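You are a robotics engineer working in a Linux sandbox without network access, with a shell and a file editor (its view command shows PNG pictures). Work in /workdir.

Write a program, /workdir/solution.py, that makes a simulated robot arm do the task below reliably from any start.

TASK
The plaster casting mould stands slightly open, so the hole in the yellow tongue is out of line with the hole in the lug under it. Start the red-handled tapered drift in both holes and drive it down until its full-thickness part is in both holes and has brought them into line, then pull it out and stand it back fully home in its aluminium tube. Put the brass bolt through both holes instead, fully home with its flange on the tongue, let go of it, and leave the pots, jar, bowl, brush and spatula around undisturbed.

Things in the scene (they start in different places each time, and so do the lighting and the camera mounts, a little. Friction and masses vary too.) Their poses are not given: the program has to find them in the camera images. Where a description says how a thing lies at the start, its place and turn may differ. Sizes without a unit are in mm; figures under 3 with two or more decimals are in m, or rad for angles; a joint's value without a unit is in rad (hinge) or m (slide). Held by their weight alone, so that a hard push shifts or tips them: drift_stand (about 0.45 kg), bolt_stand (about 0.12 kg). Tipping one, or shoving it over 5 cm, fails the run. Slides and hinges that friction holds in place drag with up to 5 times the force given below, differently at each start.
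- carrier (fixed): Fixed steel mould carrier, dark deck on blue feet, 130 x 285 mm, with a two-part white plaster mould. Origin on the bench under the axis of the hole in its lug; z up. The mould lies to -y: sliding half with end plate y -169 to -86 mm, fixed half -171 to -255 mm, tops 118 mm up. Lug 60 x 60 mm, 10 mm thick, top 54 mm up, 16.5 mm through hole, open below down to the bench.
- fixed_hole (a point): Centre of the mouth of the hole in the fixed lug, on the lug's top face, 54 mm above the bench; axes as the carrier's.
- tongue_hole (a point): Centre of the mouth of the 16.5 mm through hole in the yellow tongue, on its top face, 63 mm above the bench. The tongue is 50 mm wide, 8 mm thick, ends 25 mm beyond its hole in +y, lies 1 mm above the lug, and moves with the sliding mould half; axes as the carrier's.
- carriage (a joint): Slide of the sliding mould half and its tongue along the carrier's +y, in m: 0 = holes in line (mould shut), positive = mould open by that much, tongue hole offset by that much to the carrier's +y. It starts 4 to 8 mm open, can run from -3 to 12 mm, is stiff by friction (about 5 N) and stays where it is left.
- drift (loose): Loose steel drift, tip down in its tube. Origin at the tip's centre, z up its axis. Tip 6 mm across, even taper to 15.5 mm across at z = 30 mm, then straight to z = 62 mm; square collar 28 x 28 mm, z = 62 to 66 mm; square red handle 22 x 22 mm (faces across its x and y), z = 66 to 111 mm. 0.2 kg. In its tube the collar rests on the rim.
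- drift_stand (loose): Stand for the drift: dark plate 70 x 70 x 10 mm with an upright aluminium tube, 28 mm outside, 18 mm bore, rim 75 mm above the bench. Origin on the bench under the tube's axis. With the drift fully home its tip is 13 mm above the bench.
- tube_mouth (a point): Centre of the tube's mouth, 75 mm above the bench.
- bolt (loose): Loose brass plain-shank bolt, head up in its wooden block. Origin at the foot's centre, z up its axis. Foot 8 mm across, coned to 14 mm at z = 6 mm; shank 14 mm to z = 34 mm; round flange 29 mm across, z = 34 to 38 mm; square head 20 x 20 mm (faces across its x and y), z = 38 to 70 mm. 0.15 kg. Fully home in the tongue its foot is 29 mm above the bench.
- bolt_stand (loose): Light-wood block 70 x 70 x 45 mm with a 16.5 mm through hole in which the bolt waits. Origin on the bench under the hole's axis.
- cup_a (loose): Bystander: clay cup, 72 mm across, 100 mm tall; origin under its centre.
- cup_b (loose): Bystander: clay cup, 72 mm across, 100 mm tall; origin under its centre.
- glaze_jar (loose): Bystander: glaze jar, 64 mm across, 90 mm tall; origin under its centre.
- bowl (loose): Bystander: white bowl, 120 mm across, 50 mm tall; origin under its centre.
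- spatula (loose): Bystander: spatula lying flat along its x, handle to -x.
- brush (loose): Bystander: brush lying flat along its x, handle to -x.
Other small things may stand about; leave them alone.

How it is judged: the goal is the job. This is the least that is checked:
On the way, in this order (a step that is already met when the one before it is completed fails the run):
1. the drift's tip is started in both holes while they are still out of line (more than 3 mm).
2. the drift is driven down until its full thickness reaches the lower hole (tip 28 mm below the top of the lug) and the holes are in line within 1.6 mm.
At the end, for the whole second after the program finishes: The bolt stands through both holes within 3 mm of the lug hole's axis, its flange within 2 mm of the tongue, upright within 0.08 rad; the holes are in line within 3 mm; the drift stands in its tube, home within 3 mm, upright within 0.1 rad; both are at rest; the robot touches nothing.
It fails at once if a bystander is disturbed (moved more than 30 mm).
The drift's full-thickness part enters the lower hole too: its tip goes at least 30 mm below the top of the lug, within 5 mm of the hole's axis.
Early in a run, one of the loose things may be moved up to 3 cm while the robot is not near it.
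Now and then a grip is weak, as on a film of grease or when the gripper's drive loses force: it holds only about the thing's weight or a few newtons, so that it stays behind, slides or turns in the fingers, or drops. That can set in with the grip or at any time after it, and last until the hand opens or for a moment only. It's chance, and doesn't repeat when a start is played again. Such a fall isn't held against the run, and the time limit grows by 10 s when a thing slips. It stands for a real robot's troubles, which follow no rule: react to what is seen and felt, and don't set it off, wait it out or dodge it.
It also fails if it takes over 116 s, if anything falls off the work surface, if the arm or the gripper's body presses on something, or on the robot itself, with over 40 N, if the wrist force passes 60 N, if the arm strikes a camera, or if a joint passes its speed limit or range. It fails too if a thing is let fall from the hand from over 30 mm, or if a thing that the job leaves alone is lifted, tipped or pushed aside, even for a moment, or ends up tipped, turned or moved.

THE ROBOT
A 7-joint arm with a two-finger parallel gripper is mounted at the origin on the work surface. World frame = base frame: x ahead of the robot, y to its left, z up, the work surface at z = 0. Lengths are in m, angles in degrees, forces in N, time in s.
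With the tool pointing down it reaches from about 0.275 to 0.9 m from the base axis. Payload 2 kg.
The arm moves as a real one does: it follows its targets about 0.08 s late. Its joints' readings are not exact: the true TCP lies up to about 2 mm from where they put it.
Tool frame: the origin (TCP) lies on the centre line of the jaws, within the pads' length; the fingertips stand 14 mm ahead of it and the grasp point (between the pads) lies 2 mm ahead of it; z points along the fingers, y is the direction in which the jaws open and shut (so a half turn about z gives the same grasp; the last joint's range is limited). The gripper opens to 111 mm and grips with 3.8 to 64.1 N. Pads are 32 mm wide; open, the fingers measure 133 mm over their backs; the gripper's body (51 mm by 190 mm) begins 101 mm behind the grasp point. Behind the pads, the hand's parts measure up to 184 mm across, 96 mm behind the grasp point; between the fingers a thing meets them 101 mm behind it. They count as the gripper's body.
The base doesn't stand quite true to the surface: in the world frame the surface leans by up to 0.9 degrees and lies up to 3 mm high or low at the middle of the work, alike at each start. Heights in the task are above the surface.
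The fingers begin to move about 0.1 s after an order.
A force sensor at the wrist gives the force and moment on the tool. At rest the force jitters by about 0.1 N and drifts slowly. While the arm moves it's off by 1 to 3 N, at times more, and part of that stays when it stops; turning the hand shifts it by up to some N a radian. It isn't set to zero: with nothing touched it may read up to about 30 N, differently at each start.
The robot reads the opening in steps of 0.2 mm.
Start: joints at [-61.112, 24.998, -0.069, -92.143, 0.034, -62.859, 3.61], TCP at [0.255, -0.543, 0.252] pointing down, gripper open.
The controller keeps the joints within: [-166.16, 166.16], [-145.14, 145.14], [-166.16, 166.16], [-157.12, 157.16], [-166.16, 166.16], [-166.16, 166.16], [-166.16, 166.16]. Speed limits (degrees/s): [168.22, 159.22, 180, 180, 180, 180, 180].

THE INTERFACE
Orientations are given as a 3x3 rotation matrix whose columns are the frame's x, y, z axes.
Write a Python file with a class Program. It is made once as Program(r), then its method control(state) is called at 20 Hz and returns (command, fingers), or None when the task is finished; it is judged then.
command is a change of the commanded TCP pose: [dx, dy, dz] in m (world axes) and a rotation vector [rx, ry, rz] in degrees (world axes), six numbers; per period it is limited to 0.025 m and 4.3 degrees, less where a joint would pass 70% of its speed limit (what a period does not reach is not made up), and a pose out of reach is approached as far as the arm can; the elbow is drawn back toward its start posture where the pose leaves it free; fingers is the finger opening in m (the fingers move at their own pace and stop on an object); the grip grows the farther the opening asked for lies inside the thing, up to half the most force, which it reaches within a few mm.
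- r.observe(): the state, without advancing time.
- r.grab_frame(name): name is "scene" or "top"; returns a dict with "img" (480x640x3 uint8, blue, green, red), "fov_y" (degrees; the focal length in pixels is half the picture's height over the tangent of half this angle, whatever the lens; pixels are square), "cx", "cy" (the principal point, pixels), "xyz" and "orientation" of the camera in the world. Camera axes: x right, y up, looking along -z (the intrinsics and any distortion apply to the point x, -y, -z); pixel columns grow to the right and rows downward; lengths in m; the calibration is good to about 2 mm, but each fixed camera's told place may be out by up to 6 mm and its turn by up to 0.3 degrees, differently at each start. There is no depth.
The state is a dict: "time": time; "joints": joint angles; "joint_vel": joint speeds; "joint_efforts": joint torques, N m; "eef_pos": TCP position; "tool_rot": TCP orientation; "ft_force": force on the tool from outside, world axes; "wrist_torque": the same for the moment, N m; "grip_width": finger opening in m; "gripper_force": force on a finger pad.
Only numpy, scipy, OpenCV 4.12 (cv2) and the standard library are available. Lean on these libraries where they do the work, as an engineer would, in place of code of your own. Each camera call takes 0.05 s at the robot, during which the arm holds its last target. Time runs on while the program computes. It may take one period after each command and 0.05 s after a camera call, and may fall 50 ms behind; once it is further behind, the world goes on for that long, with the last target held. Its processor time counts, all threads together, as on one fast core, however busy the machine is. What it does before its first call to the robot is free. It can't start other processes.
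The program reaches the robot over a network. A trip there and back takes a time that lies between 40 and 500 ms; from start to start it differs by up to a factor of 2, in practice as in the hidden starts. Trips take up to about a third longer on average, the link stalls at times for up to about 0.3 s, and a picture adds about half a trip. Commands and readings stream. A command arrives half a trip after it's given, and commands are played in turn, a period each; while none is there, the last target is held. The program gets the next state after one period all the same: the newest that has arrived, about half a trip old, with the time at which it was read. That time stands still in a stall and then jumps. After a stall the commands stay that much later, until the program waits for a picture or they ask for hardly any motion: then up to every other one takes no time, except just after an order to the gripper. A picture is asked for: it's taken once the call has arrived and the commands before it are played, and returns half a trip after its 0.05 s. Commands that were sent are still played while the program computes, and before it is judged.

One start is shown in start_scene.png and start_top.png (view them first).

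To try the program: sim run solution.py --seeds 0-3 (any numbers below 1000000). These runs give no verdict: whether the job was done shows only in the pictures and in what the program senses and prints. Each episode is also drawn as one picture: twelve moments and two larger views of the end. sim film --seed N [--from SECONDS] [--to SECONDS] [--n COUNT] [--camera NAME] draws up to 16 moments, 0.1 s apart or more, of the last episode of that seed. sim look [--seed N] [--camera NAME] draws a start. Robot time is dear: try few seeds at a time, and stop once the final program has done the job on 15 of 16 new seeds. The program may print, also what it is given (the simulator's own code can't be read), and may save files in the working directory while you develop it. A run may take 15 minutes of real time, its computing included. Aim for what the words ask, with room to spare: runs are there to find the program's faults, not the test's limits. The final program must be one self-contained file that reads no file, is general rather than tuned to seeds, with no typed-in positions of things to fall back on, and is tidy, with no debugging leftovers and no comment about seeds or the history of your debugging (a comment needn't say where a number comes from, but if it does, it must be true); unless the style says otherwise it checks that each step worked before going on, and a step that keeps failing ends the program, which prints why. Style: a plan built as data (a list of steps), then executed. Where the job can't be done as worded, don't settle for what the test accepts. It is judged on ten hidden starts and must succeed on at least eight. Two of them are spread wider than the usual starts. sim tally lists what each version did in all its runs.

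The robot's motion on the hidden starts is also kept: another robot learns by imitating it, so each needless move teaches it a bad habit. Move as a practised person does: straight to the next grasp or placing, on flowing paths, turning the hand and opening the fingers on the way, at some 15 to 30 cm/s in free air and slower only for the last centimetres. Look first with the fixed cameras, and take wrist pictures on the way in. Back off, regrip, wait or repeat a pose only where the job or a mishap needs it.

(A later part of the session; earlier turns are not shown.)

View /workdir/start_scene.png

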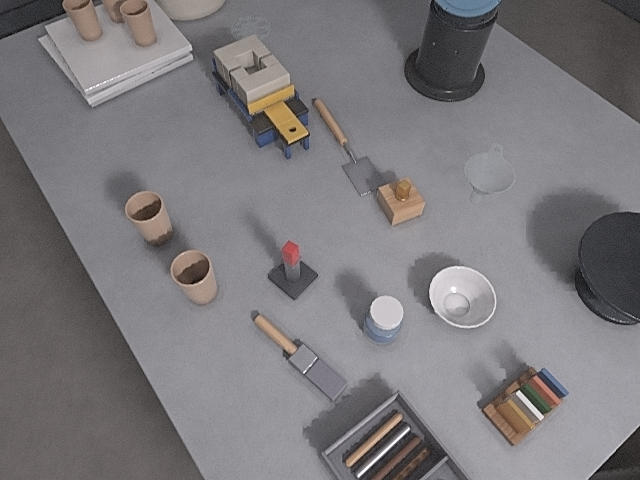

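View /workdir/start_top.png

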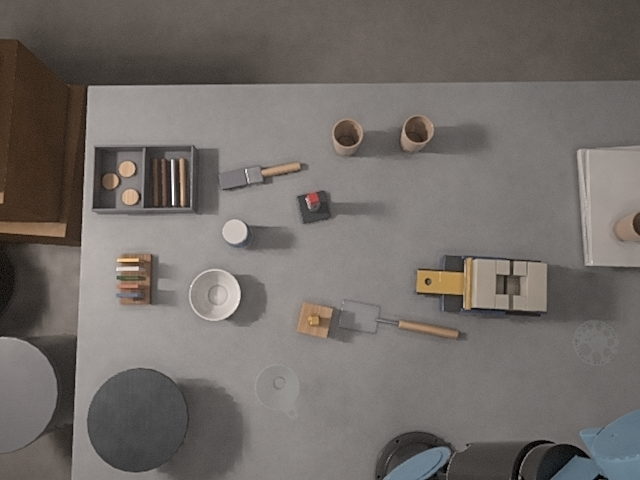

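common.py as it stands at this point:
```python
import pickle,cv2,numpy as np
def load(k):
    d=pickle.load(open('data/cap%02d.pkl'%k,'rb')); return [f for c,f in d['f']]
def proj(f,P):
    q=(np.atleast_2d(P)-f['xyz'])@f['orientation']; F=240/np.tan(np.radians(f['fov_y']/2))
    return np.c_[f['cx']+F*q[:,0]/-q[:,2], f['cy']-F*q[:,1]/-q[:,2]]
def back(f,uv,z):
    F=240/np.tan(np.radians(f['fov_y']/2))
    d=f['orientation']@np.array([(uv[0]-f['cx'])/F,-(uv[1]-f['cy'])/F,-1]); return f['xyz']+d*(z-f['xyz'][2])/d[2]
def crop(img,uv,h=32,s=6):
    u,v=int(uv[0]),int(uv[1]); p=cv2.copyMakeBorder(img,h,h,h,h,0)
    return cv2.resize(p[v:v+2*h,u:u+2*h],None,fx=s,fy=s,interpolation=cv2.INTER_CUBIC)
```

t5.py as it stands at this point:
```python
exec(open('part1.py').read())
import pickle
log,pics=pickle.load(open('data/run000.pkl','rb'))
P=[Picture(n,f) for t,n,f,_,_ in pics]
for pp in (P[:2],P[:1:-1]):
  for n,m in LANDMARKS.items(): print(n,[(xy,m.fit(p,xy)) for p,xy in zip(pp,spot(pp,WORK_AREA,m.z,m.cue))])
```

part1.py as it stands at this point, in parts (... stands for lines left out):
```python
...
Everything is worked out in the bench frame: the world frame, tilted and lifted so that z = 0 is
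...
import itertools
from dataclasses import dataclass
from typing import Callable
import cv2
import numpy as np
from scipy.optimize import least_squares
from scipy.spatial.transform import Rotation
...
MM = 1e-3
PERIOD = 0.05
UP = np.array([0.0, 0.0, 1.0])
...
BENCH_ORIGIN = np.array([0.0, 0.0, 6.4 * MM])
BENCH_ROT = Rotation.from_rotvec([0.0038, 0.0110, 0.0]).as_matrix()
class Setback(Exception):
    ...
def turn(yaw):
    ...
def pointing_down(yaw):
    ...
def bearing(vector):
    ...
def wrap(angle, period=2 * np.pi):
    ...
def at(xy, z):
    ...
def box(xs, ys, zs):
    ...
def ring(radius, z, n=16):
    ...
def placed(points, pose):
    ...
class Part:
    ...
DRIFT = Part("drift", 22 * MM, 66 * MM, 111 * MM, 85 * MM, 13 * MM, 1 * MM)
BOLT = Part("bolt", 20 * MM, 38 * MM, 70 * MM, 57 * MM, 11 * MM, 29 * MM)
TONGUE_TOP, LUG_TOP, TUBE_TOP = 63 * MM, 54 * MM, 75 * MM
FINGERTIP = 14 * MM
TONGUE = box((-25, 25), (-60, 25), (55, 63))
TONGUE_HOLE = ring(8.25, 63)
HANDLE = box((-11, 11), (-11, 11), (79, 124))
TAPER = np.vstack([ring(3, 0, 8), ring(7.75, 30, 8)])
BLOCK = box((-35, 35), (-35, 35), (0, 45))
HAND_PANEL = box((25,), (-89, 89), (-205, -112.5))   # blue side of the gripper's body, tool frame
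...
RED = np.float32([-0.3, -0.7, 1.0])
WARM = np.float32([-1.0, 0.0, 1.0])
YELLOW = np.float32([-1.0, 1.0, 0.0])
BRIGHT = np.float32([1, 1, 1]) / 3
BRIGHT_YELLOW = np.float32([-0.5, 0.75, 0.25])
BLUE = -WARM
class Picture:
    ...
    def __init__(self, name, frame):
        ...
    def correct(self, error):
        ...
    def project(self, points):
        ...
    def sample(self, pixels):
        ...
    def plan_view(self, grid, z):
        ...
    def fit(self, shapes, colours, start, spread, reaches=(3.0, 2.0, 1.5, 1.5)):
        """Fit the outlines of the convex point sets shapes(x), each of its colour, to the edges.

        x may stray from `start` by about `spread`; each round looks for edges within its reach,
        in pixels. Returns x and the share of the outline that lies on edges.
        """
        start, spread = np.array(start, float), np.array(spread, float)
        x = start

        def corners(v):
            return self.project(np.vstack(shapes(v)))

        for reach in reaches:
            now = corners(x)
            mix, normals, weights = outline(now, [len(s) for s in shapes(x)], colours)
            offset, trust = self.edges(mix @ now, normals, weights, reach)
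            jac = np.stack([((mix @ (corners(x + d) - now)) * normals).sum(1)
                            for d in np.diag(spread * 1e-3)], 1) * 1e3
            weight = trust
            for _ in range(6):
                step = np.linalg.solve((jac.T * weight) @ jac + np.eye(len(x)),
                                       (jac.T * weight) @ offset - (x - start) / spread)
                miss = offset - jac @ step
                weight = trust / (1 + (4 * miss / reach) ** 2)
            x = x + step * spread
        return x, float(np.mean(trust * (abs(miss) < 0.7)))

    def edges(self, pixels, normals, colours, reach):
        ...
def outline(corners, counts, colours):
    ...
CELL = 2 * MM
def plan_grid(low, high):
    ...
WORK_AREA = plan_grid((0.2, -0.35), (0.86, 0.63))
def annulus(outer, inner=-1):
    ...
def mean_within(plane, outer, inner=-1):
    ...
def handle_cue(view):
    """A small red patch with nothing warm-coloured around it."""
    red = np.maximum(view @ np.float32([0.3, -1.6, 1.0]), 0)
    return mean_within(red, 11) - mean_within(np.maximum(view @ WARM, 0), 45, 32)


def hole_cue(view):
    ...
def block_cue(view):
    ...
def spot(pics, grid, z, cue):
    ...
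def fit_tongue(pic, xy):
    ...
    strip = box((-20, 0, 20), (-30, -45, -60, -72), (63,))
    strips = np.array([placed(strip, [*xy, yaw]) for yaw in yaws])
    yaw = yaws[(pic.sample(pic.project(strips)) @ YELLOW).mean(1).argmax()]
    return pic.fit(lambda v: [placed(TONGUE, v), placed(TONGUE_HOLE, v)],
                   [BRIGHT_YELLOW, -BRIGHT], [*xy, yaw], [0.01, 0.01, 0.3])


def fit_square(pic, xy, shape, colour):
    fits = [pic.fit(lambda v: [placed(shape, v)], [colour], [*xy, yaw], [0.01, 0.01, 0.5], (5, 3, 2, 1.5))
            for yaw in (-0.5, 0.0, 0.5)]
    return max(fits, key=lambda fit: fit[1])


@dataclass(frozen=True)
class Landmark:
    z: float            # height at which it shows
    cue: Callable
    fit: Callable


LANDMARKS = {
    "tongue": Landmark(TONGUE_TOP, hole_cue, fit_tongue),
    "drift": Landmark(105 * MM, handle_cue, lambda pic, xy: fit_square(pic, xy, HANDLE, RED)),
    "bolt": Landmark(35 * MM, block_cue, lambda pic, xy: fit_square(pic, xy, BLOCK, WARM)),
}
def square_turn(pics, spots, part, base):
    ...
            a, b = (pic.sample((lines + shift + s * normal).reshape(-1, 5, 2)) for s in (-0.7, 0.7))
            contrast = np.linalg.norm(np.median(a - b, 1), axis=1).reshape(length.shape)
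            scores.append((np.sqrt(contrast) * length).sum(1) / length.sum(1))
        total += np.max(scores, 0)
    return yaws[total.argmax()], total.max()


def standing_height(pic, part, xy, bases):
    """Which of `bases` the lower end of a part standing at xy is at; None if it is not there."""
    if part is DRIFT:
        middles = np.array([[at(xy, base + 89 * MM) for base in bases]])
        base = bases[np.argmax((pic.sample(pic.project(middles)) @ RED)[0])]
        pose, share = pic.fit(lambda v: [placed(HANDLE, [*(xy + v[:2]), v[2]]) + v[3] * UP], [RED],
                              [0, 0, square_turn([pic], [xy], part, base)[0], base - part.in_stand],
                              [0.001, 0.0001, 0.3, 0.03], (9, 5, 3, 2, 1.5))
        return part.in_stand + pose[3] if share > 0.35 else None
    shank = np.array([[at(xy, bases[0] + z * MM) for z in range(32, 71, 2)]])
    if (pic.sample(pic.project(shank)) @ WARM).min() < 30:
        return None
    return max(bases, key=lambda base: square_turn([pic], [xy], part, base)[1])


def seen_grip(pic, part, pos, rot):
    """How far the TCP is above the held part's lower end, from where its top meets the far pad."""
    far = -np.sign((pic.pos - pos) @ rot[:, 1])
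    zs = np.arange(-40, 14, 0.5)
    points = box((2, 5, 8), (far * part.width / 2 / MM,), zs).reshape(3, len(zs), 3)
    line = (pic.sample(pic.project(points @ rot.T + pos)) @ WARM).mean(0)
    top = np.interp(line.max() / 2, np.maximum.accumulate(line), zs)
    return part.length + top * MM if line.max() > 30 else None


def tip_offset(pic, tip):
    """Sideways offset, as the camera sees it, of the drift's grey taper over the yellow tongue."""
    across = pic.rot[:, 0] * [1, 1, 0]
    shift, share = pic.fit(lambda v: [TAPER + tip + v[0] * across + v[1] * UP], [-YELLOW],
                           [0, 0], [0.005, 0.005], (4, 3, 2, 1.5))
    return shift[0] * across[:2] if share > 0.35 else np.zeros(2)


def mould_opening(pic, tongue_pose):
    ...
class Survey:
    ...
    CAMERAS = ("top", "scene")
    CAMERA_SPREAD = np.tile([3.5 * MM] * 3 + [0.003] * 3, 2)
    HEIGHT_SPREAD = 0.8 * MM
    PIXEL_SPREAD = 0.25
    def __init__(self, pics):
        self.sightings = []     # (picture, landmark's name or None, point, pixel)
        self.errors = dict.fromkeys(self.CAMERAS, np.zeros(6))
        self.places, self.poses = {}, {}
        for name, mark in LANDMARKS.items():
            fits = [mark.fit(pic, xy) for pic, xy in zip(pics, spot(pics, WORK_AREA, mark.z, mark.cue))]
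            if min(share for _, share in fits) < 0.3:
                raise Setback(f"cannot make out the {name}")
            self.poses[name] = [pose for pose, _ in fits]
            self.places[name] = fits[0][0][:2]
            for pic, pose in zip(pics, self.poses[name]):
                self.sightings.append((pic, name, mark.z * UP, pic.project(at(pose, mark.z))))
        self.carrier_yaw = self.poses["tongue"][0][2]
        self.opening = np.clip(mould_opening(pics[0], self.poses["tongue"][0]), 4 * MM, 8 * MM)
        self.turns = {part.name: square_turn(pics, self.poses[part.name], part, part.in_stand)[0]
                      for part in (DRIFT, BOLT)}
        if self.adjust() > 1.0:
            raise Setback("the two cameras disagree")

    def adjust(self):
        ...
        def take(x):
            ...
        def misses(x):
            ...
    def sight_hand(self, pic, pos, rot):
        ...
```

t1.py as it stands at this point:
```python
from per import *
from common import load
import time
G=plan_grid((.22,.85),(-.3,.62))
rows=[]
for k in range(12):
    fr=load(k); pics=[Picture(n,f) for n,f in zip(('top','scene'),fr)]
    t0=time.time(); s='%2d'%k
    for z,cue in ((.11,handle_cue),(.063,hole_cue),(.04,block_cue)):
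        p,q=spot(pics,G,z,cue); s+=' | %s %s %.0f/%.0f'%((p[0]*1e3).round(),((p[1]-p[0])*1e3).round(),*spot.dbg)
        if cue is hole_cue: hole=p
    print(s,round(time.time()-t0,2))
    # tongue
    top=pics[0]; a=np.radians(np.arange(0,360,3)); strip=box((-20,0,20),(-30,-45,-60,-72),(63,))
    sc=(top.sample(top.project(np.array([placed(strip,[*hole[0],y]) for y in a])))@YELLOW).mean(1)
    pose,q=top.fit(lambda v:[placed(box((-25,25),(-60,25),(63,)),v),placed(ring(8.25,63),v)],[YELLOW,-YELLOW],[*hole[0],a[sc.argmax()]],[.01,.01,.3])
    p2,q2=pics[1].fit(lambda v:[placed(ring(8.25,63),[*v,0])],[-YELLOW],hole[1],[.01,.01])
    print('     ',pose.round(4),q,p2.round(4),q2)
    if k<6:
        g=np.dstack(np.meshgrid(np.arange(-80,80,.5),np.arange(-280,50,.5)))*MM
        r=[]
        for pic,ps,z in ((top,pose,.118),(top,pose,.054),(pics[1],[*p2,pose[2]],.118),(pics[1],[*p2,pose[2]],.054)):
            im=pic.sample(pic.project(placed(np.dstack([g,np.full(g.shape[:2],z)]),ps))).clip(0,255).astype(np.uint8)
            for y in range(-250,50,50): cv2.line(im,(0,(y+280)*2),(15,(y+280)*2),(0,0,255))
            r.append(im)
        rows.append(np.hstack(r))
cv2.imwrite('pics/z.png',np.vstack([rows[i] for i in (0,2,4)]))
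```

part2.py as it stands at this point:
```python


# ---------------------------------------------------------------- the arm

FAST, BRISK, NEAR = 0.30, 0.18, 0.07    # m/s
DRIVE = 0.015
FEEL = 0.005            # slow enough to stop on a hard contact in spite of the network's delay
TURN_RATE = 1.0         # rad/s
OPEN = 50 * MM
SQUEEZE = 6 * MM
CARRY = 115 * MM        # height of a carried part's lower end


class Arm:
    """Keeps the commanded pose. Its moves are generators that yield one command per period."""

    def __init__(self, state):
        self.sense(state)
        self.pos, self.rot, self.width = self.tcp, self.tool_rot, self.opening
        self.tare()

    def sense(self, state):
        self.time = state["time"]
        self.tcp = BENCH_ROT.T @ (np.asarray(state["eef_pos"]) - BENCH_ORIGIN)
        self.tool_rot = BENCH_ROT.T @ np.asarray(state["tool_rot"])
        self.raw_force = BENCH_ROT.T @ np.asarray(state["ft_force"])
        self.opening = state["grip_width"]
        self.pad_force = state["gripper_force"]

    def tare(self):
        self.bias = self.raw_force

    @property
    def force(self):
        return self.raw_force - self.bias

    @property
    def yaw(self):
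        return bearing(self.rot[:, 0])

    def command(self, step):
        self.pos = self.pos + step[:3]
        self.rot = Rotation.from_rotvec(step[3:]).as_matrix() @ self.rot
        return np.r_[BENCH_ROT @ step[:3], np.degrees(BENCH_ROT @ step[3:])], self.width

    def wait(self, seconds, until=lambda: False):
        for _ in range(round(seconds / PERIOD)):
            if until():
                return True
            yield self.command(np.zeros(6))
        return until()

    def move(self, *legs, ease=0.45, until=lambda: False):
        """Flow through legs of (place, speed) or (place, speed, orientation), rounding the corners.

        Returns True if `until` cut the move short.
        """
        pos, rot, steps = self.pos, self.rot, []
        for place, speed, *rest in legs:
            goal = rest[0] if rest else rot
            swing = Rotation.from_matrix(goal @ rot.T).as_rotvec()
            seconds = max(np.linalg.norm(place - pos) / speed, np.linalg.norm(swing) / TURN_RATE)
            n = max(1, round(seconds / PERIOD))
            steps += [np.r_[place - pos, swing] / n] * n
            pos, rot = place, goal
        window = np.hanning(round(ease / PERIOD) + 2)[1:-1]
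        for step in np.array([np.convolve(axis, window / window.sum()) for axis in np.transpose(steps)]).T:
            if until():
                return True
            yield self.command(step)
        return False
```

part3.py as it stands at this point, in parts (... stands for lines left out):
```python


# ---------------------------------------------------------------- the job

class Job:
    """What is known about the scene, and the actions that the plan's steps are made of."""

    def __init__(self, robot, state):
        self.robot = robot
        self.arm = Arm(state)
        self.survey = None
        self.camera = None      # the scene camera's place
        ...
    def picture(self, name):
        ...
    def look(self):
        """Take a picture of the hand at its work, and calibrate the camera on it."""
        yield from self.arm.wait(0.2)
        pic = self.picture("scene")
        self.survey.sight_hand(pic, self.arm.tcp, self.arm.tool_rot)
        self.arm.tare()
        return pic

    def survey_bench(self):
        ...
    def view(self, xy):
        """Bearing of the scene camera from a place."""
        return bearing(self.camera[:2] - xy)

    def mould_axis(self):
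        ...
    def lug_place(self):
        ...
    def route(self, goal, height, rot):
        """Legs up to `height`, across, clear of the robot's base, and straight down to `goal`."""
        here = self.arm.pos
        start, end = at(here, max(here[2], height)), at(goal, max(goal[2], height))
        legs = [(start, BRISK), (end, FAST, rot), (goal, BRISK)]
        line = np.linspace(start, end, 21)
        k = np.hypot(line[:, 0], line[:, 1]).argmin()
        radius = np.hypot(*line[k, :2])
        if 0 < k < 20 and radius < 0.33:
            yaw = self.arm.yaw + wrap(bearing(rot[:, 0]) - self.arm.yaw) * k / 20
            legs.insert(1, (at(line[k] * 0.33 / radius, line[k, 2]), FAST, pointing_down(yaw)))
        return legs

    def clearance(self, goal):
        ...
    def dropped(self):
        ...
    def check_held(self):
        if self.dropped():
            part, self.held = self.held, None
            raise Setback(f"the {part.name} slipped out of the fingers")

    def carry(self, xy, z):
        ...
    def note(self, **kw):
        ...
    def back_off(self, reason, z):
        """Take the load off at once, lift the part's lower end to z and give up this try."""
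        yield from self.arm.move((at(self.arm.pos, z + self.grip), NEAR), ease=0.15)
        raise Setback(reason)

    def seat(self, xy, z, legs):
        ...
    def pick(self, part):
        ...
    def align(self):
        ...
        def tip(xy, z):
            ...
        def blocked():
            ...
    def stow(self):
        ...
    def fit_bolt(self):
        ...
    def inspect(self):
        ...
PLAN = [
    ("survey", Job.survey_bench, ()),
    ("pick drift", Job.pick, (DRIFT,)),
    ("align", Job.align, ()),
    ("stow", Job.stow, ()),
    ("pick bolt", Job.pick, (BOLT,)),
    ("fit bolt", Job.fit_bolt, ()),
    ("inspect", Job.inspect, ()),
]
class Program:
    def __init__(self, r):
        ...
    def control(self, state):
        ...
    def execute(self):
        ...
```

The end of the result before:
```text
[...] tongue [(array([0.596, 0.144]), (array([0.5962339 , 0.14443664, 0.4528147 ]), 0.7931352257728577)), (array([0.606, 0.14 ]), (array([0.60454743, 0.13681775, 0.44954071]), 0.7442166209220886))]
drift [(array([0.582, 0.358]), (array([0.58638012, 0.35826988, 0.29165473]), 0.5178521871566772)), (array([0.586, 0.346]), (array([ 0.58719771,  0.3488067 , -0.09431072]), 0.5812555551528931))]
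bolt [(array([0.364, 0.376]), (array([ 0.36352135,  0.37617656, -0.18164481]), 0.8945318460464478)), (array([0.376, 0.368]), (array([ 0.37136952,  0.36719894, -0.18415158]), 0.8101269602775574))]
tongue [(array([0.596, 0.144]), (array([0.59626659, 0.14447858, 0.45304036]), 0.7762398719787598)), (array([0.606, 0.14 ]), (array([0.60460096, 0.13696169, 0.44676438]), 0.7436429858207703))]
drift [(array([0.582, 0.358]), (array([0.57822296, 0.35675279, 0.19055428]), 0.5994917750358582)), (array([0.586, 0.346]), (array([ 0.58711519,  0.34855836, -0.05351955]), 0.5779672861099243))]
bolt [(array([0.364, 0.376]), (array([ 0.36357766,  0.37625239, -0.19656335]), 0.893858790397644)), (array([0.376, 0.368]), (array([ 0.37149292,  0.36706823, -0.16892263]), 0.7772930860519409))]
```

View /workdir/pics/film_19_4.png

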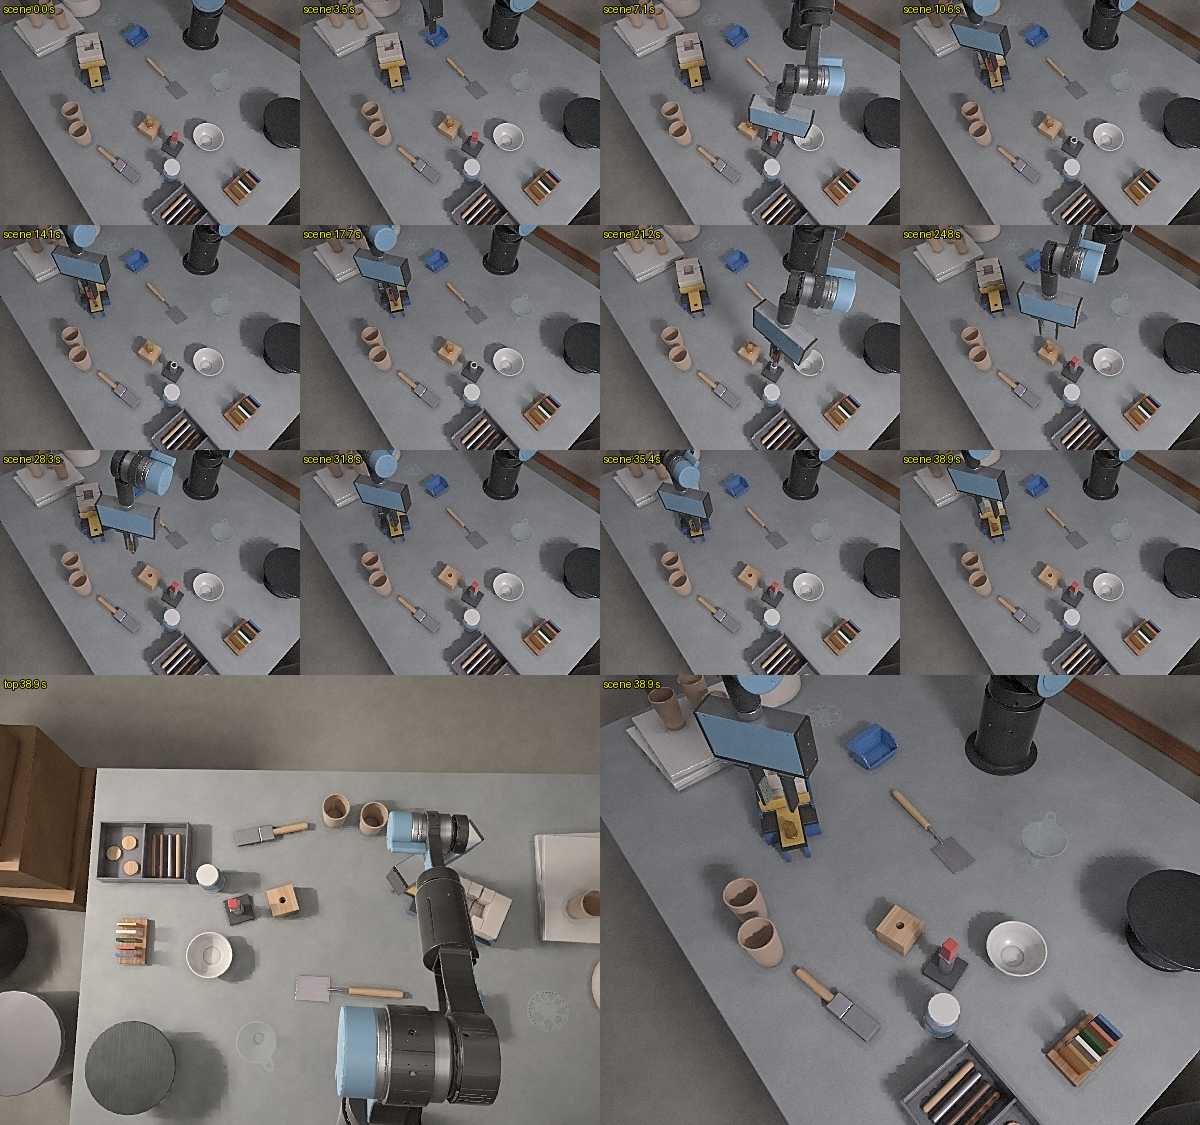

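```bash
cd /workdir; python3 - <<'E'
s=open('part1.py').read()
old=s[s.index("            weight = trust\n"):s.index("        return x, float(np.mean(trust")]
new='''            jac = np.c_[jac, np.ones(len(jac))]     # blur swells or shrinks the whole outline
            weight = trust
            for _ in range(6):
                step = np.linalg.solve((jac.T * weight) @ jac + np.eye(len(x) + 1),
                                       (jac.T * weight) @ offset - np.r_[(x - start) / spread, 0])
                miss = offset - jac @ step
                weight = trust / (1 + (miss / (0.2 + 0.2 * reach)) ** 2)
            x = x + step[:-1] * spread
'''
s=s.replace(old,new)
s=s.replace("def fit_square(pic, xy, shape, colour):","def fit_square(pic, xy, shape, colour, reach):").replace("[0.01, 0.01, 0.5], (5, 3, 2, 1.5))","[0.01, 0.01, 0.5], (reach, 3, 2, 2))").replace("HANDLE, RED))","HANDLE, RED, 3))").replace("BLOCK, WARM))","BLOCK, WARM, 5))")
open('part1.py','w').write(s)
E
cat > t6.py <<'E'
exec(open('part1.py').read())
import pickle,glob
from common import load
np.set_printoptions(linewidth=200,suppress=True)
for k in range(12):
    fr=load(k); S=[]
    for j in (0,2):
        P=[Picture(n,f) for n,f in zip(('top','scene'),fr[j:j+2])]; sv=Survey(P); S.append(sv)
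    print(k,[round(s.adjust(),2) for s in S],[round(s.opening*1e3,1) for s in S],{n:((np.array(S[0].poses[n])-S[1].poses[n])[:,:2].ravel()*1e3).round(1).tolist() for n in LANDMARKS},[np.degrees(list(s.turns.values())).round().tolist() for s in S])
E
python3 t6.py; python3 t5.py | grep drift
cat > vp2.py <<'E'
import sys
from common import *
exec(open('part1.py').read())
ims=[]
for fn in sys.argv[1:]:
  log,pics=pickle.load(open(fn,'rb'))
  for tag,n,f,tcp,rot in pics[2:]:
    if n=='top': continue
    p=Picture(n,f); im=crop(f['img'],p.project(tcp-[0,0,.04]),40,4); cv2.putText(im,tag,(5,20),0,.6,(0,255,255),2); ims.append(im)
while len(ims)%6: ims.append(ims[0]*0)
cv2.imwrite('pics/z.png',np.vstack([np.hstack(ims[i:i+6]) for i in range(0,len(ims),6)]))
E
python3 vp2.py data/run00[123].pkl
```

View /workdir/pics/z.png

```text
0 [np.float64(0.29), np.float64(0.34)] [np.float64(7.8), np.float64(7.8)] {'tongue': [0.1, 0.0, -0.0, -0.0], 'drift': [0.4, 0.2, 0.6, 0.1], 'bolt': [-0.1, 0.2, -0.1, -0.1]} [[3.0, -15.0], [3.0, -15.0]]
1 [np.float64(0.32), np.float64(0.4)] [np.float64(7.2), np.float64(7.5)] {'tongue': [-0.0, 0.0, 0.0, 0.0], 'drift': [-0.5, 0.1, 0.2, 0.1], 'bolt': [0.1, 0.1, 0.0, 0.1]} [[-3.0, 27.0], [-3.0, 27.0]]
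2 [np.float64(0.14), np.float64(0.17)] [np.float64(4.2), np.float64(4.2)] {'tongue': [-0.1, 0.1, -0.0, 0.0], 'drift': [0.0, 0.2, 0.1, -0.1], 'bolt': [0.1, 0.0, -0.2, -0.1]} [[-3.0, -15.0], [0.0, -15.0]]
3 [np.float64(0.19), np.float64(0.2)] [np.float64(6.2), np.float64(6.0)] {'tongue': [0.0, 0.0, -0.0, 0.0], 'drift': [1.6, 1.2, -0.1, 0.1], 'bolt': [0.3, -0.1, 0.0, 0.2]} [[33.0, 33.0], [33.0, 36.0]]
4 [np.float64(0.15), np.float64(0.13)] [np.float64(4.5), np.float64(4.5)] {'tongue': [0.0, -0.0, -0.1, -0.0], 'drift': [0.1, 0.1, -0.2, -0.1], 'bolt': [0.3, 0.1, -0.2, -0.3]} [[15.0, 36.0], [15.0, 30.0]]
5 [np.float64(0.22), np.float64(0.23)] [np.float64(4.2), np.float64(4.2)] {'tongue': [-0.0, 0.1, -0.0, 0.0], 'drift': [0.0, -0.1, -0.3, -0.5], 'bolt': [0.1, -0.1, 0.3, 0.1]} [[-21.0, -15.0], [-21.0, -18.0]]
6 [np.float64(0.17), np.float64(0.15)] [np.float64(5.2), np.float64(5.2)] {'tongue': [0.0, -0.0, -0.0, -0.0], 'drift': [0.2, 0.2, 0.1, 0.4], 'bolt': [0.0, -0.0, 0.0, -0.1]} [[30.0, -27.0], [24.0, -27.0]]
7 [np.float64(0.08), np.float64(0.05)] [np.float64(7.5), np.float64(7.5)] {'tongue': [0.0, -0.0, -0.1, -0.0], 'drift': [-0.2, 0.4, 0.0, 0.4], 'bolt': [-0.1, -0.0, 0.1, -0.2]} [[-15.0, -42.0], [-15.0, -45.0]]
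8 [np.float64(0.27), np.float64(0.13)] [np.float64(8.0), np.float64(7.8)] {'tongue': [0.0, 0.2, 0.0, 0.0], 'drift': [-0.2, 0.0, -1.0, -0.3], 'bolt': [0.0, 0.1, 0.1, 0.4]} [[-6.0, -12.0], [-3.0, -12.0]]
9 [np.float64(0.34), np.float64(0.29)] [np.float64(7.0), np.float64(7.0)] {'tongue': [0.0, -0.2, -0.0, 0.0], 'drift': [0.2, -0.5, -0.1, 0.0], 'bolt': [-0.1, 0.1, 0.0, 0.0]} [[-18.0, 3.0], [-18.0, 12.0]]
10 [np.float64(0.18), np.float64(0.25)] [np.float64(4.8), np.float64(4.8)] {'tongue': [0.0, -0.1, -0.0, -0.1], 'drift': [-0.3, -0.2, -0.0, 0.2], 'bolt': [0.3, 0.4, -0.2, -0.2]} [[24.0, 6.0], [21.0, 0.0]]
11 [np.float64(0.13), np.float64(0.11)] [np.float64(6.5), np.float64(6.8)] {'tongue': [0.0, 0.0, 0.0, 0.1], 'drift': [0.2, -0.4, 0.2, -0.1], 'bolt': [0.1, -0.0, 0.0, -0.2]} [[6.0, -3.0], [6.0, -3.0]]
drift [(array([0.582, 0.358]), (array([ 0.58101147,  0.35692416, -0.03391795]), 0.8796581625938416)), (array([0.586, 0.346]), (array([ 0.58729768,  0.34839083, -0.00415332]), 0.8210936188697815))]
drift [(array([0.582, 0.358]), (array([ 0.58169267,  0.35768503, -0.20433048]), 0.8691347241401672)), (array([0.586, 0.346]), (array([ 0.5872342 ,  0.34802748, -0.06164226]), 0.8364060521125793))]
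```

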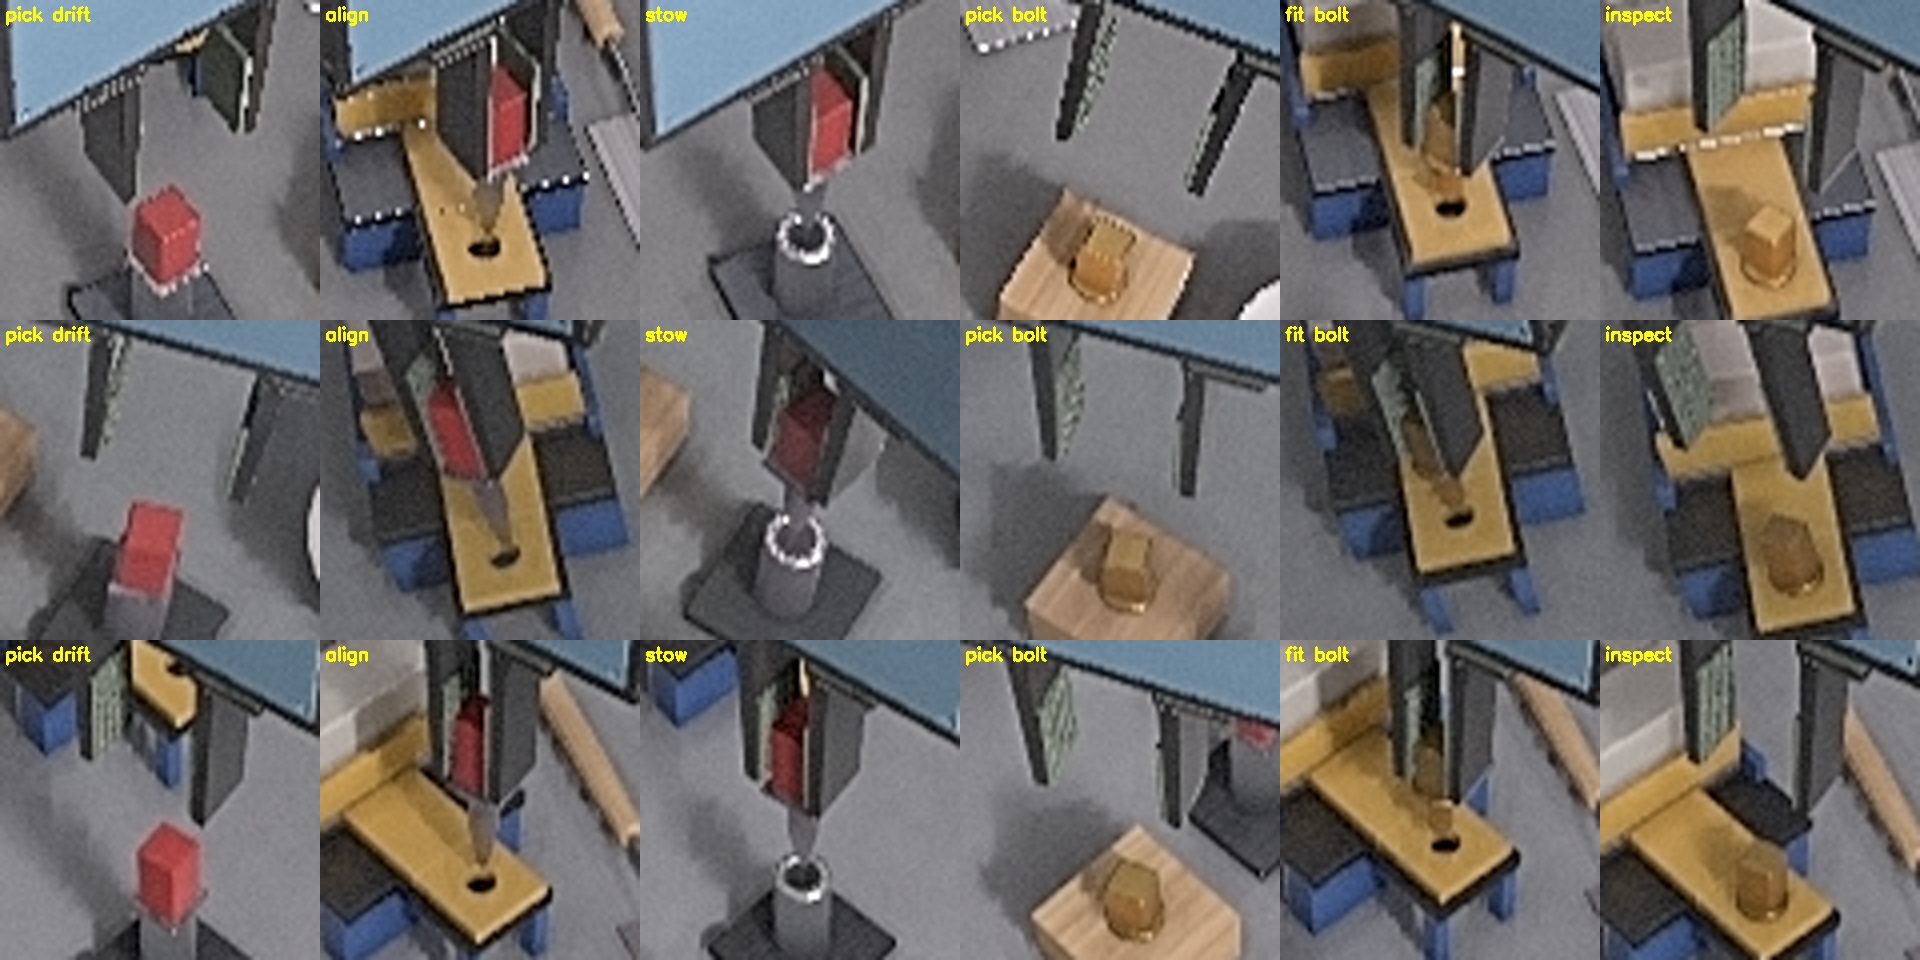

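```bash
cd /workdir; python3 - <<'E'
s=open('part1.py').read()
old=s[s.index("    top = np.interp(line.max()"):s.index("def tip_offset")]
s=s.replace(old,'''    if line.max() < 20:
        return None
    first = np.argmax(line > 12)
    top = np.interp(line[first:first + 16].max() / 2, np.maximum.accumulate(line), zs)
    return part.length + (top - 2) * MM     # the blurred edge shows about 2 mm low


''')
old=s[s.index("def standing_height"):s.index("def seen_grip")]
s=s.replace(old,'''def standing_height(pic, part, xy, lowest):
    """Height of the lower end of a part that stands at xy; None if it is not seen there."""
    bases = lowest + np.arange(0, 46 if part is DRIFT else 22, 3) * MM
    if part is BOLT:
        axis = np.array([[at(xy, lowest + z * MM) for z in range(32, 71, 2)]])
        if (pic.sample(pic.project(axis)) @ WARM).min() < 25:
            return None     # the empty hole, or something else, shows where the head should be
        return max(bases, key=lambda base: square_turn([pic], [xy], part, base)[1])
    axes = np.array([[at(xy, base + z * MM) for z in range(55, 126, 5)] for base in bases])
    red = (pic.sample(pic.project(axes)) @ PURE_RED).mean(1)
    base = bases[red.argmax()]
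    start = [0, 0, square_turn([pic], [xy], part, base)[0], base - part.in_stand]
    pose, share = pic.fit(lambda v: [placed(HANDLE, [*(xy + v[:2]), v[2]]) + v[3] * UP], [RED],
                          start, [0.0003, 0.0003, 0.3, 0.03], (5, 3, 2, 2))
    return part.in_stand + pose[3] if red.max() > 15 and share > 0.35 else None


''')
s=s.replace("WARM = np","PURE_RED = np.float32([0.3, -1.6, 1.0])      # negative on wood, clay and brass\nWARM = np",1).replace("view @ np.float32([0.3, -1.6, 1.0])","view @ PURE_RED")
s=s.replace("        self.sightings = []     #","        self.first_pics = pics\n        self.sightings = []     #")
open('part1.py','w').write(s)

s=open('part2.py').read()
s=s[:s.index("        window = np.hanning")]+'''        window = np.hanning(round(ease / PERIOD) + 2)[1:-1]
        for step in np.array([np.convolve(axis, window / window.sum()) for axis in np.transpose(steps)]).T:
            if until():
                n = int(np.linalg.norm(step[:3]) / PERIOD / (BRAKING * PERIOD))
                for share in np.linspace(1, 0, n + 2)[1:-1]:
                    yield self.command(step * share)
                return True
            yield self.command(step)
        return False

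    def press(self, floor, until):
        """Creep down, never far ahead of the true TCP, until `until` (True) or the floor (False)."""
        for _ in range(round(15 / PERIOD)):
            if until() or self.tcp[2] < floor:
                break
            sink = np.clip(self.pos[2] - (self.tcp[2] - LEAD), 0, FEEL * PERIOD)
            yield self.command(np.array([0, 0, -sink, 0, 0, 0]))
        return until()

    def blocked(self):
        """Is there more push from below than rubbing on the side of a hole explains?"""
        return self.force[2] > 6 + 0.7 * np.hypot(*self.force[:2])
'''
s=s.replace("TURN_RATE = 1.0 ","LEAD = 2 * MM           # a press commands at most this far beyond the true TCP, which bounds its force\nBRAKING = 1.2           # m/s^2\nTURN_RATE = 1.0 ")
open('part2.py','w').write(s)
E
cat > part3.py <<'E'


# ---------------------------------------------------------------- the job

# Shifts of aim, across and along the mould, for successive tries at a hole that was missed.
NUDGES = np.array([(0, 0), (0, -2), (2.5, 1), (-2.5, 1)]) * MM


class Job:
    """What is known about the scene, and the actions that the plan's steps are made of."""

    def __init__(self, robot):
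        self.robot = robot
        self.arm = Arm(robot.observe())
        self.survey = None
        self.stands = {}        # part -> xy of its stand
        self.lug = None         # xy of the lug's hole, once the drift has felt it
        self.offset = None      # the most by which the tongue's hole can still be out of line
        self.held = None
        self.grip = None        # height of the TCP above the held part's lower end
        self.misses = 0         # failed tries at the present hole

    # Looking

    def picture(self, name):
        pic = Picture(name, self.robot.grab_frame(name))
        self.arm.sense(self.robot.observe())
        if self.survey:
            pic.correct(self.survey.errors[name])
        return pic

    def look(self):
        """Take a picture of the hand at its work, and calibrate the camera on it."""
        yield from self.arm.wait(0.2)
        pic = self.picture("scene")
        self.survey.sight_hand(pic, self.arm.tcp, self.arm.tool_rot)
        return pic

    def look_from_aside(self):
        """Swing the arm out of both cameras' way and take their pictures."""
        side = min(bearing(xy) for xy in self.survey.places.values()) - 0.6
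        yield from self.arm.move(*self.route(at(0.45 * turn(side)[:, 0], 0.22), 0.18, self.arm.rot))
        return [self.picture(name) for name in Survey.CAMERAS]

    def view(self, xy):
        """Bearing of the scene camera from a place."""
        return bearing(self.survey.first_pics[1].pos[:2] - xy)

    def mould_axis(self):
        return turn(self.survey.carrier_yaw)[:2, 1]

    def nudge(self):
        return turn(self.survey.carrier_yaw)[:2, :2] @ NUDGES[self.misses % len(NUDGES)]

    def site(self, part, name):
        """Place of the part's "stand" or of the "mould", and its lower end's height when home there."""
        if name == "stand":
            return self.stands[part], part.in_stand
        seen = self.survey.places["tongue"] - self.survey.opening * self.mould_axis()
        return seen if self.lug is None else self.lug, part.in_mould

    # Moving

    def route(self, goal, height, rot):
        """Legs up to `height`, across, clear of the robot's base, and straight down to `goal`."""
        here = self.arm.pos
        start, end = at(here, max(here[2], height)), at(goal, max(goal[2], height))
        legs = [(start, BRISK), (end, FAST, rot), (goal, BRISK)]
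        line = np.linspace(start, end, 21)
        k = np.hypot(line[:, 0], line[:, 1]).argmin()
        radius = np.hypot(*line[k, :2])
        if radius < min(0.33, np.hypot(*start[:2]), np.hypot(*end[:2])) - 10 * MM:
            swing = Rotation.from_matrix(rot @ self.arm.rot.T).as_rotvec()
            partly = Rotation.from_rotvec(swing * k / 20).as_matrix() @ self.arm.rot
            legs.insert(1, (at(line[k] * 0.33 / radius, line[k, 2]), FAST, partly))
        return legs

    def clearance(self, xy):
        """Height at which the way to xy is free: higher if it leads over the standing drift."""
        line = np.linspace(self.arm.pos[:2], xy, 30)
        over_drift = np.linalg.norm(line - self.stands[DRIFT], axis=1).min() < 70 * MM
        return CARRY + 30 * MM if over_drift and self.held is not DRIFT else CARRY

    def facing(self, xy, square):
        """Of the grasps of a square turned by `square`, the one the camera sees into best."""
        view = self.view(xy)
        return pointing_down(view + wrap(square - view, np.pi / 2))

    def approach(self, part, xy, base, rot):
        """Stop just short of a standing part, where the camera sees it and the hand, and look."""
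        self.arm.width = OPEN
        height = max(base + part.length + FINGERTIP + 27 * MM, 150 * MM)
        lookout = at(xy - 20 * MM * turn(self.view(xy))[:2, 0], height)
        yield from self.arm.move(*self.route(lookout, self.clearance(xy) + FINGERTIP, rot))
        return (yield from self.look())

    def grasp(self, part, xy, base, rot):
        arm = self.arm
        above, goal = at(xy, base + part.length + FINGERTIP + 12 * MM), at(xy, base + part.grip)
        yield from arm.move((above, BRISK, rot), (goal + 15 * MM * UP, BRISK), (goal, NEAR), ease=0.35)
        arm.width = part.width - SQUEEZE
        yield from arm.wait(0.4)
        self.held, self.grip = part, part.grip

    def release(self):
        """Take the load off the part and open the fingers."""
        yield from self.arm.move((self.arm.tcp, NEAR), ease=0.1)
        self.arm.width, self.held = OPEN, None
        yield from self.arm.wait(0.25)

    def dropped(self):
        return self.arm.opening < self.held.width - SQUEEZE / 2

    def check_held(self):
        if self.dropped():
            part, self.held = self.held, None
            raise Setback(f"the {part.name} slipped out of the fingers")

    def tip(self, xy, z):
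        """The TCP's place that puts the held part's lower end at (xy, z)."""
        return at(xy, z + self.grip)

    def regauge(self, pic):
        """Allow for any sliding of the held part in the fingers. True if it has slid."""
        part = self.held
        grip = seen_grip(pic, part, self.arm.tcp, self.arm.tool_rot)
        self.note(grip=grip)
        if grip is None or abs(max(grip, part.grip) - self.grip) < 4.5 * MM:
            return False
        self.grip = max(grip, part.grip)
        print(f"the {part.name} now hangs {(self.grip - part.grip) / MM:.0f} mm low in the fingers")
        return True

    def carry(self, xy, z):
        """Bring the held part's lower end to (xy, z), turned so that the camera sees it, and look."""
        arm, view = self.arm, self.view(xy)
        slant = wrap(arm.yaw - view)
        rot = pointing_down(view + np.copysign(np.clip(abs(slant), 0.55, 0.75), slant))
        height = self.clearance(xy) if np.linalg.norm(arm.pos[:2] - xy) > 20 * MM else z
        yield from arm.move(*self.route(self.tip(xy, z), height + self.grip, rot), until=self.dropped)
        self.check_held()
        pic = yield from self.look()
        self.check_held()
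        if self.opening_wrong():
            pass
        arm.tare()
        return pic

    def opening_wrong(self):
        return False

    def back_off(self, reason, z):
        """Take the load off at once, lift the part's lower end to z and give up this try."""
        yield from self.arm.move((self.tip(self.arm.pos, z), NEAR), ease=0.15)
        self.misses += 1
        raise Setback(reason)

    def seat(self, xy, z, legs, mouth):
        """After `legs`, press the part home, its lower end at z, and let go of it."""
        arm, part = self.arm, self.held

        def stop():
            return arm.blocked() or self.dropped()

        touched = yield from arm.move(*legs, (self.tip(xy, z), FEEL), ease=0.3, until=stop)
        if not touched:
            touched = yield from arm.press(z + part.grip - 9 * MM, until=stop)
        self.check_held()
        self.note(touched=bool(touched), seat=arm.tcp[2] - self.grip - z)
        if not touched or arm.tcp[2] - self.grip > z + 7 * MM:
            yield from self.back_off(f"the {part.name} did not come home", mouth + 10 * MM)
        self.misses = 0
        yield from self.release()

    def note(self, **kw):
        pass

    # Getting back a part that slipped out

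    def retrieve(self, part, goal=None):
        """Find a lost part and grasp it again. Returns the site where it stood."""
        arm, found = self.arm, None
        sites = {name: self.site(part, name) for name in ("stand", "mould")}

        def standing(pic):
            for name, (xy, lowest) in sites.items():
                base = standing_height(pic, part, xy, lowest)
                if base is not None:
                    return name, xy, base if base > lowest + 9 * MM or (part, name) == (DRIFT, "mould") else lowest
            return None

        xy, lowest = min(sites.values(), key=lambda site: np.linalg.norm(site[0] - arm.tcp[:2]))
        if np.linalg.norm(xy - arm.tcp[:2]) < 40 * MM:
            pic = yield from self.approach(part, xy, lowest + 15 * MM, self.facing(xy, arm.yaw))
            found = standing(pic)
        if not found:
            arm.width = OPEN
            pics = yield from self.look_from_aside()
            found = standing(pics[1])
            if not found:
                yield from self.stand_up(part, pics)
            xy, base = found[1:] if found else sites["stand"]
            pic = yield from self.approach(part, xy, base, self.facing(xy, arm.yaw))
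            found = standing(pic)
        if not found:
            raise Setback(f"the {part.name} does not stand where it can be grasped")
        name, xy, base = found
        self.note(site=name, base=base)
        if name != goal or base > sites[name][1] or part is BOLT:
            yield from self.grasp(part, xy, base, self.facing(xy, square_turn([pic], [xy], part, base)[0]))
        return name

    def stand_up(self, part, pics):
        raise Setback("lying")
        yield

    # The plan's actions

    def find_things(self):
        self.survey = Survey([self.picture(name) for name in Survey.CAMERAS])
        self.stands = {part: self.survey.places[part.name] for part in (DRIFT, BOLT)}
        self.offset = self.survey.opening
        yield from ()

    def pick(self, part):
        """Take a part from its stand, which may have been moved since the survey."""
        mark, xy = LANDMARKS[part.name], self.survey.places[part.name]
        rot = self.facing(xy, self.survey.turns[part.name])
        pic = yield from self.approach(part, xy, part.in_stand, rot)
        xy = self.survey.places[part.name]
        around = plan_grid(xy - 50 * MM, xy + 50 * MM)
        pose, share = mark.fit(pic, spot([pic], around, mark.z, mark.cue)[0])
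        self.note(relook=pose[:2] - xy, share=share)
        if share < 0.45:
            pic = (yield from self.look_from_aside())[1]
            pose, share = mark.fit(pic, spot([pic], around, mark.z, mark.cue)[0])
            if share < 0.3:
                raise Setback(f"cannot see the {part.name} in its stand")
            yield from self.approach(part, pose[:2], part.in_stand, rot)
        if np.linalg.norm(pose[:2] - xy) > 2.5 * MM:
            print(f"the {part.name} has been moved")
            xy = pose[:2]
            square = square_turn([pic], [xy], part, part.in_stand)[0]
            rot = turn(wrap(square - self.arm.yaw, np.pi / 2)) @ rot
        self.stands[part] = xy
        yield from self.grasp(part, xy, part.in_stand, rot)

    def line_up(self):
        """Thread the drift's tip through the overlap of the holes, then drive it onto the lug's axis."""
        arm, axis = self.arm, self.mould_axis()
        if self.held is not DRIFT:
            yield from self.retrieve(DRIFT)
        to_tongue = max(self.offset - 2 * MM, 0) * axis
        pic = yield from self.carry(self.site(DRIFT, "mould")[0] + to_tongue, TONGUE_TOP + 10 * MM)
        lug = self.site(DRIFT, "mould")[0] + self.nudge()
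        if not self.regauge(pic):
            lug = lug - tip_offset(pic, arm.tcp - self.grip * UP)
        overlap = lug + min(2.6 * MM, self.offset) * axis
        self.note(lug=lug, opening=self.survey.opening)

        def depth():
            return LUG_TOP - (arm.tcp[2] - self.grip)

        def stop():
            return self.dropped() or (arm.blocked() if depth() < 3 * MM else arm.force[2] > 42)

        legs = [(self.tip(lug + to_tongue, TONGUE_TOP + 2 * MM), NEAR / 2),
                (self.tip(overlap, LUG_TOP + 1 * MM), FEEL),
                (self.tip(overlap, LUG_TOP - 4 * MM), FEEL),
                (self.tip(lug, LUG_TOP - 30 * MM), DRIVE)]
        while True:
            stopped = yield from arm.move(*legs, (self.tip(lug, LUG_TOP - 40 * MM), DRIVE), ease=0.3, until=stop)
            if not stopped:
                yield from arm.wait(1.5, until=lambda: depth() > 36 * MM or stop())
            # A drift that hung low in a weak grip may have been pushed up instead of going in.
            if stopped or self.grip < DRIFT.grip + 4 * MM or not self.regauge((yield from self.look())):
                break
            legs = []
        self.check_held()
        if depth() > 10 * MM:
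            self.offset = min(self.offset, max(9 * MM - 0.3 * depth(), 0))
        if depth() < 36 * MM:
            yield from self.back_off(f"the drift stopped {depth() / MM:.0f} mm into the lug", TONGUE_TOP + 10 * MM)
        self.lug, self.misses = arm.tcp[:2], 0
        self.note(found=self.lug - lug, force=arm.force * MM, axis=axis * MM)
        yield from arm.move((at(self.lug, arm.pos[2]), NEAR), ease=0.1)

    def put_home(self, part, site):
        """Stand a part fully home in its stand or in the mould."""
        xy, z = self.site(part, site)
        mouth = TUBE_TOP if part is DRIFT else TONGUE_TOP
        if self.held is not part and (yield from self.retrieve(part, site)) == site:
            if self.held:
                self.arm.tare()
                yield from self.seat(xy, z, [], mouth)
            return
        xy = xy + self.nudge()
        self.regauge((yield from self.carry(xy, mouth + 10 * MM)))
        if part is DRIFT:
            stages = [(z + 4 * MM, NEAR)]
        else:   # the bolt's blunt foot has less room than the drift's tip
            stages = [(mouth + 2 * MM, NEAR / 2), (mouth - 3 * MM, FEEL), (LUG_TOP - 6 * MM, DRIVE),
                      (z + 4 * MM, NEAR / 2)]
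        yield from self.seat(xy, z, [(self.tip(xy, height), speed) for height, speed in stages], mouth)

    def inspect(self):
        """Lift the hand clear and see that both parts are home; put back one that is not."""
        def astray(pic):
            for part, site in ((DRIFT, "stand"), (BOLT, "mould")):
                xy, z = self.site(part, site)
                base = standing_height(pic, part, xy, z)
                self.note(part=part.name, base=base)
                if base is None or base > z + 10 * MM:
                    return part, site
            return None

        yield from self.arm.move((at(self.arm.pos, 175 * MM), BRISK))
        wrong = astray((yield from self.look())) and astray((yield from self.look_from_aside())[1])
        if wrong:
            yield from self.put_home(*wrong)
            raise Setback(f"the {wrong[0].name} was not home")


# ---------------------------------------------------------------- the plan

@dataclass(frozen=True)
class Step:
    name: str
    action: Callable
    args: tuple = ()
    tries: int = 4


PLAN = [
    Step("find the mould, the drift and the bolt", Job.find_things),
    Step("pick up the drift", Job.pick, (DRIFT,), tries=2),
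    Step("line up the holes with the drift", Job.line_up, tries=5),
    Step("stand the drift in its tube", Job.put_home, (DRIFT, "stand")),
    Step("pick up the bolt", Job.pick, (BOLT,), tries=2),
    Step("put the bolt through both holes", Job.put_home, (BOLT, "mould"), tries=5),
    Step("check the result", Job.inspect, tries=2),
]


class Program:
    def __init__(self, r):
        self.job = Job(r)
        self.commands = self.execute(PLAN)

    def control(self, state):
        self.job.arm.sense(state)
        return next(self.commands, None)

    def execute(self, plan):
        for step in plan:
            self.step = step.name
            for _ in range(step.tries):
                try:
                    yield from step.action(self.job, *step.args)
                    break
                except Setback as setback:
                    print(f"{self.job.arm.time:.1f} s, {step.name}: {setback}")
            else:
                print(f"giving up: could not {step.name} in {step.tries} tries")
                return
        print(f"done after {self.job.arm.time:.1f} s")
E
cat > inj.py <<'E'

# fault injection, development only: open the fingers briefly at a chosen moment
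_ctl2 = Program.control
_I = {'n': 0, 'done': False}
def _control2(self, state):
    c = _ctl2(self, state); j = self.job; a = j.arm
    if c is None: return c
    if not _I['done'] and j.held and INJ(self.step, j, a): _I['done'] = True; _I['n'] = 7; print('  INJECT', a.time, a.pos.round(3))
    if _I['n'] > 0: _I['n'] -= 1; return c[0], 0.031
    return c
Program.control = _control2
E
mk(){ cat part1.py part2.py part3.py hook.py inj.py > dev.py; echo "INJ=lambda s,j,a: $1" >> dev.py; }
sed -i 's/        raise Setback("lying")/        raise SystemExit/' part3.py; sed -i 's/        raise SystemExit/        self.lying = True; raise Setback("lying")/' part3.py
mk "j.held is (DRIFT if j.survey.opening>.006 else BOLT) and 0.06<np.linalg.norm(a.pos[:2]-j.stands[j.held])"; echo "PLAN=[Step(p.name,p.action,p.args,2) for p in PLAN]" >> dev.py;  sim run dev.py --seeds 0-1
```

```text
seed 0: ran (14.4 s, 0.25 s of it while the program computed)
  peaks (forces smoothed over 0.04 s; joint_speed as a share of its limit): {'wrist_N': 6.72, 'joint_speed': 0.23}
  printed:
      5.3 pick up the drift {'relook': [-0.5, -0.0], 'share': 0.7382360100746155}
      INJECT 7.45 [0.51 0.17 0.2 ]
    9.1 s, line up the holes with the drift: the drift slipped out of the fingers
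    12.9 s, line up the holes with the drift: lying
    giving up: could not line up the holes with the drift in 2 tries
    data/run004.pkl min pad N 0.0 weak ticks 2
seed 1: ran (35.77 s, 0.27 s of it while the program computed)
  peaks (forces smoothed over 0.04 s; joint_speed as a share of its limit): {'wrist_N': 10.62, 'joint_speed': 0.35}
  printed:
      5.5 pick up the drift {'relook': [0.1, -0.1], 'share': 0.8023791313171387}
      9.4 line up the holes with the drift {'grip': 77.5}
      9.4 line up the holes with the drift {'lug': [603.6, 130.3], 'opening': 4.2}
      15.4 line up the holes with the drift {'found': [-0.6, 0.6], 'force': [-3.2, 3.5, 4.6], 'axis': [-0.4, 0.9]}
      18.1 stand the drift in its tube {'grip': 71.9}
      20.3 stand the drift in its tube {'touched': True, 'seat': 1.3}
      23.0 pick up the bolt {'relook': [-0.2, -0.1], 'share': 0.9585049152374268}
      INJECT 25.2167 [0.41  0.323 0.172]
    26.3 s, put the bolt through both holes: the bolt slipped out of the fingers
      32.1 put the bolt through both holes {'site': 'stand', 'base': 11.0}
    34.1 s, put the bolt through both holes: the bolt slipped out of the fingers
    giving up: could not put the bolt through both holes in 2 tries
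    data/run005.pkl min pad N 0.0 weak ticks 6
seed 0 drawn, picture: /workdir/pics/film_21_0.png
seed 1 drawn, picture: /workdir/pics/film_21_1.png
2 run
```

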